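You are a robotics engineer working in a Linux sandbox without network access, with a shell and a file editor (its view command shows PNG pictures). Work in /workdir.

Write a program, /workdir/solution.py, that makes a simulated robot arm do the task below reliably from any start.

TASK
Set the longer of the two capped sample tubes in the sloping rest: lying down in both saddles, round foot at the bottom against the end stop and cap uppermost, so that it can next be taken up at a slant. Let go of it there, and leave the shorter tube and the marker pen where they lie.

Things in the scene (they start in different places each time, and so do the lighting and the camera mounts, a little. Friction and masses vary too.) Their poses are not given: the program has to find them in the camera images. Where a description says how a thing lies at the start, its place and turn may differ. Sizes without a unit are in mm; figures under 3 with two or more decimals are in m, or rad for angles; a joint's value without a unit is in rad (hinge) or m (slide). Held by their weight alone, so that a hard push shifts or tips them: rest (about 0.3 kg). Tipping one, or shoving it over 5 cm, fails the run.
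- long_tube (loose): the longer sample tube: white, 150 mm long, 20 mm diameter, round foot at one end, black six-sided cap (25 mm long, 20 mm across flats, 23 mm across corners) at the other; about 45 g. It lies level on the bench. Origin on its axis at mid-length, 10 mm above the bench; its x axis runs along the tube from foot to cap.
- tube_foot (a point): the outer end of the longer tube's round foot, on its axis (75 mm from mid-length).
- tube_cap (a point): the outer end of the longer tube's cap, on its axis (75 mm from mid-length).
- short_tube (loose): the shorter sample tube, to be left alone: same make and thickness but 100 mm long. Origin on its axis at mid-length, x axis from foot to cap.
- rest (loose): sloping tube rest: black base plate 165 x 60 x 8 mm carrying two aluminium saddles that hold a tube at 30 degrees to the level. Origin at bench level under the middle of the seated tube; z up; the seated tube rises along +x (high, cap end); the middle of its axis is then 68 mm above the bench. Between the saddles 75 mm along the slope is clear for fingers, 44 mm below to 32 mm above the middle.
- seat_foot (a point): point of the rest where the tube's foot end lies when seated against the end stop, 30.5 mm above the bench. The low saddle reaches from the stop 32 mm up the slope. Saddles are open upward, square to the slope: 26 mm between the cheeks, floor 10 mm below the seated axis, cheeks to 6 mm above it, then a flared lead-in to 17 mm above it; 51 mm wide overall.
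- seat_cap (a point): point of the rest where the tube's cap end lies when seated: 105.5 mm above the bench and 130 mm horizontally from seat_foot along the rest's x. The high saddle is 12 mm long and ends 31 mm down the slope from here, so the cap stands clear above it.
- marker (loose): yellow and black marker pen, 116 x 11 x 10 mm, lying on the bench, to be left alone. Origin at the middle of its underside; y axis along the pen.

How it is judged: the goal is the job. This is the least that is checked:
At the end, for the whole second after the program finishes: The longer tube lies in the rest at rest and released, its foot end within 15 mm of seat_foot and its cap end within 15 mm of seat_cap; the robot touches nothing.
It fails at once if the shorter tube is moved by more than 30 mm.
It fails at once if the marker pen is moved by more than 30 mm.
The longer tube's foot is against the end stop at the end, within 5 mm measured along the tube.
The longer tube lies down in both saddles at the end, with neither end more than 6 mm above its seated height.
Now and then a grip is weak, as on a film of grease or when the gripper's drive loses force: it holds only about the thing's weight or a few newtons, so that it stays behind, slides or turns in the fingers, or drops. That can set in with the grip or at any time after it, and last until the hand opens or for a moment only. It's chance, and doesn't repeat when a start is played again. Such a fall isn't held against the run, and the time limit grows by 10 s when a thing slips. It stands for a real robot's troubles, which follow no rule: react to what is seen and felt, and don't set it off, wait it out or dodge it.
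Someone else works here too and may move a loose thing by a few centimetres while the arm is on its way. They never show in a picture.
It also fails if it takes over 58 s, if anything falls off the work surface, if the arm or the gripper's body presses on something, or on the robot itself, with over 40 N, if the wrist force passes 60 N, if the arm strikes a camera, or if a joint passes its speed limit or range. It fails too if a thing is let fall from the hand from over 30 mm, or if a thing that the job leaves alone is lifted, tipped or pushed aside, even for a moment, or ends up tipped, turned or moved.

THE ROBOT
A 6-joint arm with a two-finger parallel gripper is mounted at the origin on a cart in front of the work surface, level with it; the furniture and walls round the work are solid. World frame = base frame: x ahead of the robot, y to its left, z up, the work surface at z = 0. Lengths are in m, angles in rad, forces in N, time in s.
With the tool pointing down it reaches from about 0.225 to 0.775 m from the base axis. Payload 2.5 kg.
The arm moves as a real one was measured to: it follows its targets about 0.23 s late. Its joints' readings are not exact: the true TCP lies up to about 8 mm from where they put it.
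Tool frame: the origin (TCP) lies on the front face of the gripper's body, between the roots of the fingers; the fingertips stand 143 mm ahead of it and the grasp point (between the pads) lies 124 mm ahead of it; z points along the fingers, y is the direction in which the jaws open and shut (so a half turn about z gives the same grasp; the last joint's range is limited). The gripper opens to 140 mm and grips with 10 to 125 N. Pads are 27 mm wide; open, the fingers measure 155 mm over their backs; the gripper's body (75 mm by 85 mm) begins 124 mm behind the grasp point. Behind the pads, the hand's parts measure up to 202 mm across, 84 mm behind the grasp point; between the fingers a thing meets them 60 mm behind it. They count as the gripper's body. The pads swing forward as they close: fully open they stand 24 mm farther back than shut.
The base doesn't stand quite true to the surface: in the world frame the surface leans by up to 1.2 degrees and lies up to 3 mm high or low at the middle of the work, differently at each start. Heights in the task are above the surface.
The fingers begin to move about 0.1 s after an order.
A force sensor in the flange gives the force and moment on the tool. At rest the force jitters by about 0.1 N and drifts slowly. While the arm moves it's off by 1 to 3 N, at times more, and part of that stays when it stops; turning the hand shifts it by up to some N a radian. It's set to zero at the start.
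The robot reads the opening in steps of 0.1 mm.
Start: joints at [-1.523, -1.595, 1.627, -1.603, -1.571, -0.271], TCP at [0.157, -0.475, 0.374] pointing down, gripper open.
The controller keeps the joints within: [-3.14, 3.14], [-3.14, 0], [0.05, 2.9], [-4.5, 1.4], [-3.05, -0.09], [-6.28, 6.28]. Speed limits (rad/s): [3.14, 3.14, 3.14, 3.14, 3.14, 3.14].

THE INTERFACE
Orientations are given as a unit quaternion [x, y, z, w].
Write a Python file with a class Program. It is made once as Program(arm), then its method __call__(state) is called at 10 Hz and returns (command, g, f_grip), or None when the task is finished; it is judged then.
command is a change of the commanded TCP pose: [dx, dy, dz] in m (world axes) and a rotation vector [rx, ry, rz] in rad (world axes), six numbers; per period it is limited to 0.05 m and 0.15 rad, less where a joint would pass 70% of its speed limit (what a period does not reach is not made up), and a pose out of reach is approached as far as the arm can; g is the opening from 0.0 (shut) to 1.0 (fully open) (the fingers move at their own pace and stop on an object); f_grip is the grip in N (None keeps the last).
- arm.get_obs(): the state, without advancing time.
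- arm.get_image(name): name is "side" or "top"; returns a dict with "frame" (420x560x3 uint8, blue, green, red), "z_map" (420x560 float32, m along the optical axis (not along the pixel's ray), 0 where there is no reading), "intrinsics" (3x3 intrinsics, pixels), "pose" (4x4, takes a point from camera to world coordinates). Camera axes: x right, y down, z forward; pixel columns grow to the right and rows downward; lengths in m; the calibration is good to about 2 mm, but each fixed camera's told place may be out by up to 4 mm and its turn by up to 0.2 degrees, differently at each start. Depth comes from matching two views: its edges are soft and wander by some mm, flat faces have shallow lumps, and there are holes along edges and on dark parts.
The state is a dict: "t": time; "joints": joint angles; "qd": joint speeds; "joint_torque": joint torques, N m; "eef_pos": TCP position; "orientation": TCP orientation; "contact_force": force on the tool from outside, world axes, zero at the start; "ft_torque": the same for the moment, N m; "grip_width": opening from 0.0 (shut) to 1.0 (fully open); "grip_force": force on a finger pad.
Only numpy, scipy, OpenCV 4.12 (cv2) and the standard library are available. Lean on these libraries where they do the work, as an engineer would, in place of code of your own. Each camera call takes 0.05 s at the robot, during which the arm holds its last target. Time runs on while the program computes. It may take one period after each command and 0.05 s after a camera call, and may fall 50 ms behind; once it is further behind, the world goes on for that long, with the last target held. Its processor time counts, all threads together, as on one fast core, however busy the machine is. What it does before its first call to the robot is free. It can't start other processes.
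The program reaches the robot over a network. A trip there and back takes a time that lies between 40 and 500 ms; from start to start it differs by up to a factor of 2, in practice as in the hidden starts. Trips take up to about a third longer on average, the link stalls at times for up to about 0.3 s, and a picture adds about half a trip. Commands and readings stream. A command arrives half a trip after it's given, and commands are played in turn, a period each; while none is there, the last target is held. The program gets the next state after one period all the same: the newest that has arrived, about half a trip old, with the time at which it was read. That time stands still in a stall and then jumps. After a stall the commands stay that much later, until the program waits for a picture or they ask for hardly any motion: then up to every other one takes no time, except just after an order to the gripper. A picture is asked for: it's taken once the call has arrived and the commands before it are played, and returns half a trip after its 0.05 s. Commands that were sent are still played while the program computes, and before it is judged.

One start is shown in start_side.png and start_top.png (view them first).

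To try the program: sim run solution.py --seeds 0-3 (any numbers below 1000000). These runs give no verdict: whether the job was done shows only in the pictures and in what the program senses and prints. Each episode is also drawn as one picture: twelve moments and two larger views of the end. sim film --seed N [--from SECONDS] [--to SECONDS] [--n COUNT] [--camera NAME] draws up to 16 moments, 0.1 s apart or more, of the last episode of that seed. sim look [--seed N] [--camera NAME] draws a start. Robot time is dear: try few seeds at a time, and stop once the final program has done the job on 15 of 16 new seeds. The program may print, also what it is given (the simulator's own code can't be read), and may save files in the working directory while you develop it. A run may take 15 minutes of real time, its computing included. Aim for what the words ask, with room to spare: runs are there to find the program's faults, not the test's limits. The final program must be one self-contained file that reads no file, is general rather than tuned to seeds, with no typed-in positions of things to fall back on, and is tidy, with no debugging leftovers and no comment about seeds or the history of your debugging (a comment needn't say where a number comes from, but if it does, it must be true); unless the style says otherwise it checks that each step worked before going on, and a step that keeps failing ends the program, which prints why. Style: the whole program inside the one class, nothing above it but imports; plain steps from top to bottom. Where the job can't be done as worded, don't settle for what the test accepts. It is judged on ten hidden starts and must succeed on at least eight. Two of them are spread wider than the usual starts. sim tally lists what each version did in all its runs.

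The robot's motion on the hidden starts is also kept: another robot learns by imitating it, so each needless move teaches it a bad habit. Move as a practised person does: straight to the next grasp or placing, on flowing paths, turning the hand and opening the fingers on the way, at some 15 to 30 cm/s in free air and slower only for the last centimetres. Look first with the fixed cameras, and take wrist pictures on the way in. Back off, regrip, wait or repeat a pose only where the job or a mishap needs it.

View /workdir/start_side.png

View /workdir/start_top.png

```bash
cd /workdir; ls -la; sim --help; sim run --help; sim look --help; python3 -c "import matplotlib; print('mpl')"; nproc
```

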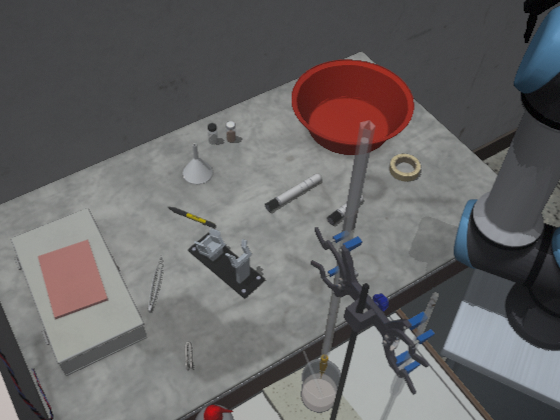

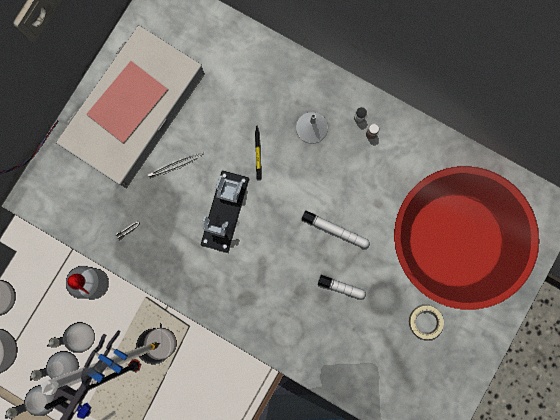

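```text
total 744
drwxr-xr-x  3 agent agent   4096 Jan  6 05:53 .
drwxr-xr-x 23 root  root    4096 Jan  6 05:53 ..
drwxr-xr-x  2 agent agent   4096 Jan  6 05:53 pics
-rw-r--r--  1 agent agent 316188 Jan  1  1970 start_side.png
-rw-r--r--  1 agent agent 426945 Jan  1  1970 start_top.png
usage: sim [-h] {run,look,film,tally} ...

positional arguments:
  {run,look,film,tally}

options:
  -h, --help            show this help message and exit
usage: sim run [-h] [--seeds SEEDS] [--film] program

positional arguments:
  program

options:
  -h, --help     show this help message and exit
  --seeds SEEDS
  --film
usage: sim look [-h] [--seed SEED] [--camera CAMERA]

options:
  -h, --help       show this help message and exit
  --seed SEED
  --camera CAMERA
4
Traceback (most recent call last):
  File "<string>", line 1, in <module>
    import matplotlib; print('mpl')
    ^^^^^^^^^^^^^^^^^
ModuleNotFoundError: No module named 'matplotlib'
```

```bash
cd /workdir; mkdir -p data; cat > grab.py <<'E'
import numpy as np, time, glob, pickle
class Program:
    def __init__(s, arm): s.arm=arm
    def __call__(s, st):
        print(st)
        d={'st':st}
        for n in ('top','side'):
            d[n]=[s.arm.get_image(n) for _ in range(2)]
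            print(s.arm.get_obs()['t'])
        k=len(glob.glob('/workdir/data/g*.pkl'))
        pickle.dump(d,open('/workdir/data/g%03d.pkl'%k,'wb'))
        return None
E
sim run grab.py --seeds 0-1; ls data pics; sim look --seed 2; sim tally
```

```text
seed 0: ran (3.38 s, 0.06 s of it while the program computed)
  peaks (forces smoothed over 0.04 s; joint_speed as a share of its limit): {'wrist_N': 0.02, 'joint_speed': 0.0}
  printed:
    {'t': 0.0, 'joints': array([-1.523304, -1.5945  ,  1.627212, -1.6035  , -1.5708  , -0.271308]), 'qd': array([ 8.32992512e-04, -5.73799872e-04, -1.87722580e-03, -1.24649548e-03,
           -1.71460333e-03, -5.64410061e-05]), 'joint_torque': array([-1.58689223e-01, -2.21440225e+01, -2.37224897e+01, -2.68024263e+00,
            3.06820523e-03,  1.01929977e-02]), 'eef_pos': array([ 0.15671736, -0.47481079,  0.37429296]), 'orientation': array([ 8.10378789e-01, -5.85906323e-01, -4.03236528e-06, -2.10879528e-06]), 'contact_force': array([0., 0., 0.]), 'ft_torque': array([-6.53703508e-05, -9.19781720e-04,  5.56385528e-04]), 'grip_force': 0.0, 'grip_width': 0.9998142857142858}
    0.9417
    1.9417
seed 1: ran (2.76 s, 0.12 s of it while the program computed)
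  peaks (forces smoothed over 0.04 s; joint_speed as a share of its limit): {'wrist_N': 0.03, 'joint_speed': 0.0}
  printed:
    {'t': 0.0, 'joints': array([-1.523304, -1.5945  ,  1.6272  , -1.6035  , -1.5708  , -0.271296]), 'qd': array([-6.04680287e-04,  4.44230422e-04, -1.95896869e-03,  8.57661222e-05,
            2.47201578e-03,  1.67097039e-03]), 'joint_torque': array([ 4.16890938e-01, -2.26623346e+01, -2.36767380e+01, -2.65408300e+00,
            6.35271309e-02,  2.36609753e-02]), 'eef_pos': array([ 0.15671748, -0.47481335,  0.37429886]), 'orientation': array([ 8.10375273e-01, -5.85911185e-01, -2.90041834e-07,  2.58110318e-06]), 'contact_force': array([0., 0., 0.]), 'ft_torque': array([0.01066079, 0.00710679, 0.0040171 ]), 'grip_force': 0.0, 'grip_width': 0.9998142857142858}
    0.7167
    1.375
2 run
data:
g000.pkl
g001.pkl

pics:
picture: /workdir/pics/look_1.png
version 1, grab.py: 2 runs, on seeds 0-1; peak wrist force 0 N, highest fall 0 mm, largest shift of a thing to be left alone 0 mm
The program as it stands hasn't run.
```

```bash
cd /workdir; cat > vis.py <<'E'
import pickle,numpy as np,cv2,sys
np.set_printoptions(precision=4,suppress=True)
rows=[]
for f in sys.argv[1:]:
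    d=pickle.load(open(f,'rb'))
    for n in ('top','side'):
        im=d[n][0]; print(n,im['intrinsics'],im['pose'],sep='\n')
        z=im['z_map'];K=im['intrinsics'];T=im['pose']
        v,u=np.mgrid[:420,:560]
        P=np.stack([(u-K[0,2])/K[0,0]*z,(v-K[1,2])/K[1,1]*z,z],-1)@T[:3,:3].T+T[:3,3]
        h=cv2.applyColorMap(np.clip((P[...,2]+.015)/.08*255,0,255).astype(np.uint8),cv2.COLORMAP_TURBO); h[z==0]=0
        rows.append(np.hstack([im['frame'],h]))
        if len(d[n])>1: print('diff',np.median(np.abs(d[n][1]['z_map']-z)), np.abs(d[n][1]['frame'].astype(int)-im['frame']).mean())
cv2.imwrite('v.png',np.vstack(rows))
E
python3 vis.py data/g000.pkl data/g001.pkl
```

View /workdir/v.png

View /workdir/pics/look_1.png

```text
top
[[667.2642   0.     276.3232]
 [  0.     667.2642 206.2601]
 [  0.       0.       1.    ]]
[[-0.0192 -0.9974  0.07    0.4768]
 [-0.9998  0.0186 -0.009   0.0838]
 [ 0.0077 -0.0702 -0.9975  1.3942]
 [ 0.      0.      0.      1.    ]]
diff 0.0035653114 3.2021556122448978
side
[[655.6524   0.     258.0299]
 [  0.     655.6524 198.6598]
 [  0.       0.       1.    ]]
[[-0.8949 -0.3614  0.2617  0.2237]
 [-0.4461  0.7105 -0.5443  0.7916]
 [ 0.0107 -0.6038 -0.797   1.1583]
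 [ 0.      0.      0.      1.    ]]
diff 0.0035532713 1.0565291950113378
top
[[667.2642   0.     276.3232]
 [  0.     667.2642 206.2601]
 [  0.       0.       1.    ]]
[[ 0.0041 -0.9938  0.1109  0.4519]
 [-1.     -0.003   0.0095  0.0782]
 [-0.0091 -0.1109 -0.9938  1.398 ]
 [ 0.      0.      0.      1.    ]]
diff 0.0034356713 3.154974489795918
side
[[655.6524   0.     258.0299]
 [  0.     655.6524 198.6598]
 [  0.       0.       1.    ]]
[[-0.8849 -0.3605  0.295   0.1874]
 [-0.4656  0.7037 -0.5367  0.7725]
 [-0.0141 -0.6123 -0.7905  1.1407]
 [ 0.      0.      0.      1.    ]]
diff 0.003434658 1.0473526077097506
```

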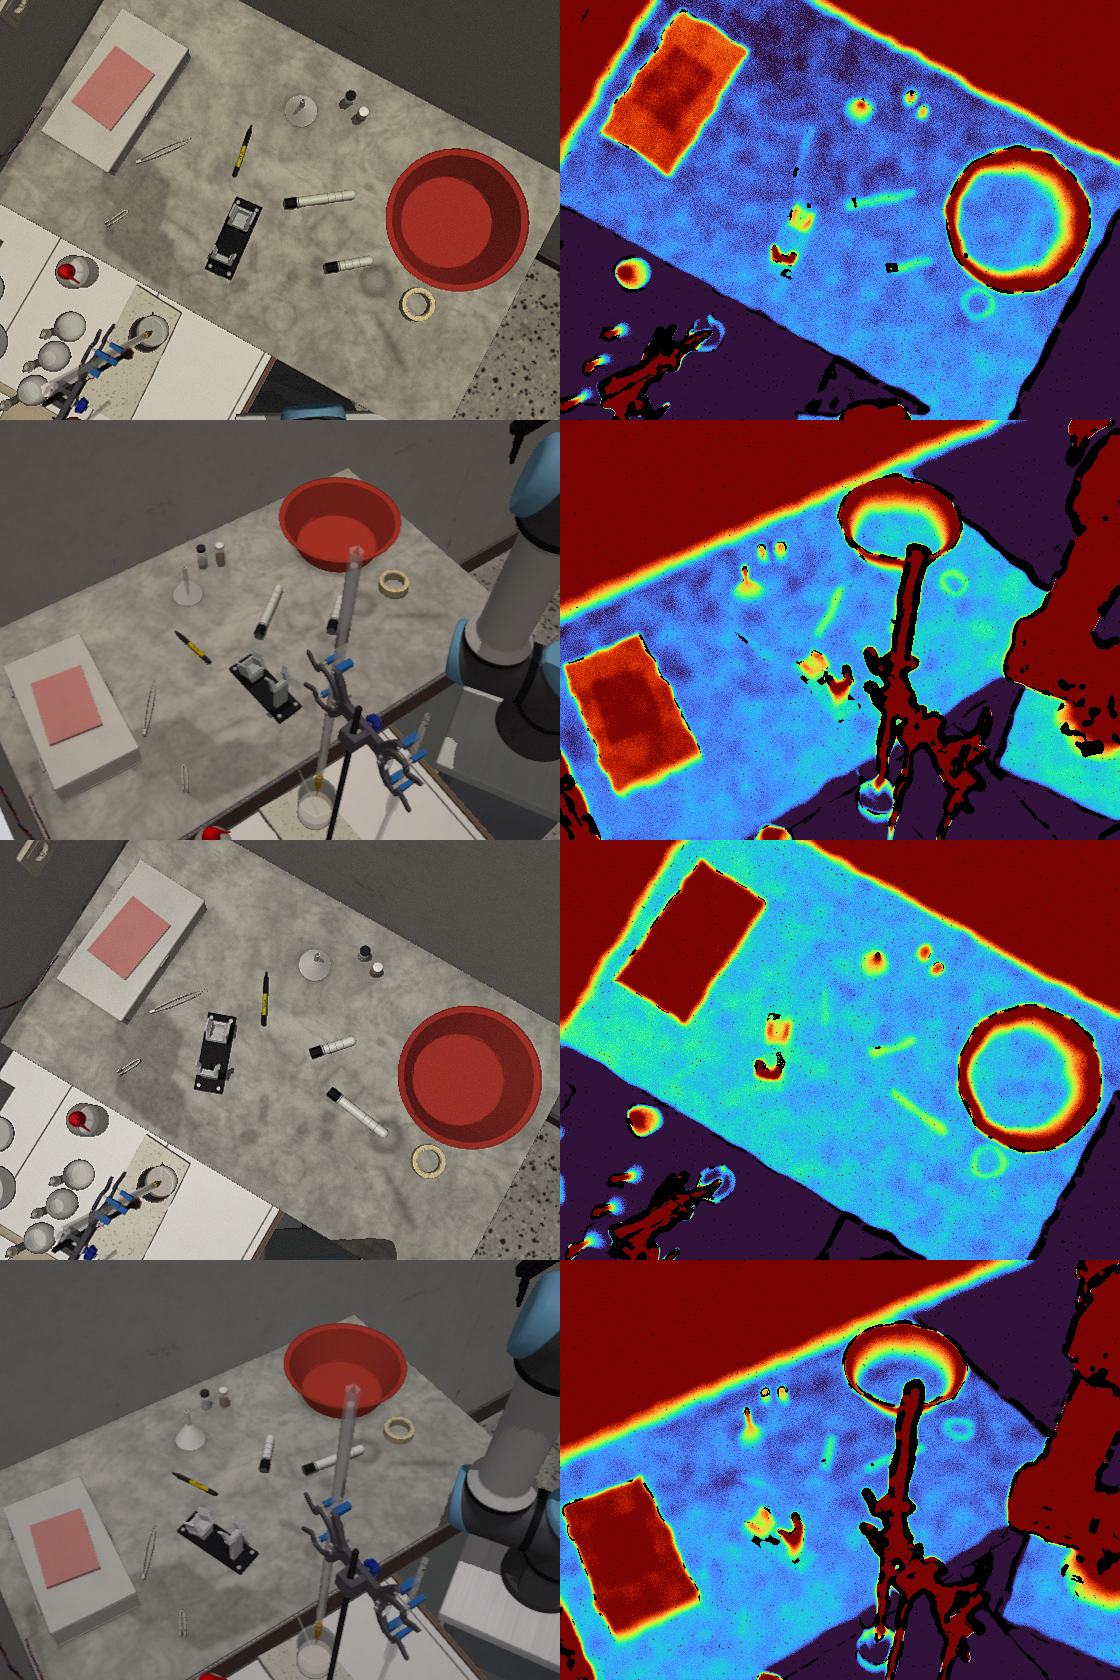

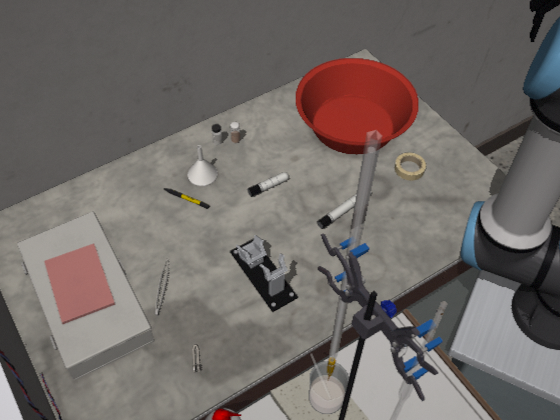

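```bash
cd /workdir; sed -i 's/print(st)/pass/; s/print(s.arm.get_obs.*/pass/' grab.py; sim run grab.py --seeds 2-11 | grep seed; cat > vis2.py <<'E'
import pickle,numpy as np,cv2,glob
fs=sorted(glob.glob('data/g*.pkl'))
for n in ('top','side'):
    ims=[pickle.load(open(f,'rb'))[n][0]['frame'] for f in fs]
    cv2.imwrite(n+'_all.png',np.vstack([np.hstack(ims[i:i+3]) for i in range(0,12,3)]))
d=pickle.load(open(fs[0],'rb'))
a=cv2.resize(d['top'][0]['frame'][170:300,190:390],None,fx=6,fy=6,interpolation=cv2.INTER_CUBIC)
b=cv2.resize(d['side'][0]['frame'][155:310,170:370],None,fx=6,fy=6,interpolation=cv2.INTER_CUBIC)
cv2.imwrite('v.png',np.vstack([a,b]))
E
python3 vis2.py
```

View /workdir/v.png

View /workdir/top_all.png

View /workdir/side_all.png

```text
seed 2: ran (2.6 s)
seed 3: ran (3.15 s)
seed 4: ran (2.74 s, 0.07 s of it while the program computed)
seed 5: ran (3.04 s, 0.06 s of it while the program computed)
seed 6: ran (3.13 s, 0.05 s of it while the program computed)
seed 7: ran (3.44 s, 0.1 s of it while the program computed)
seed 8: ran (3.43 s)
seed 9: ran (3.38 s)
seed 10: ran (3.29 s)
seed 11: ran (2.86 s)
```

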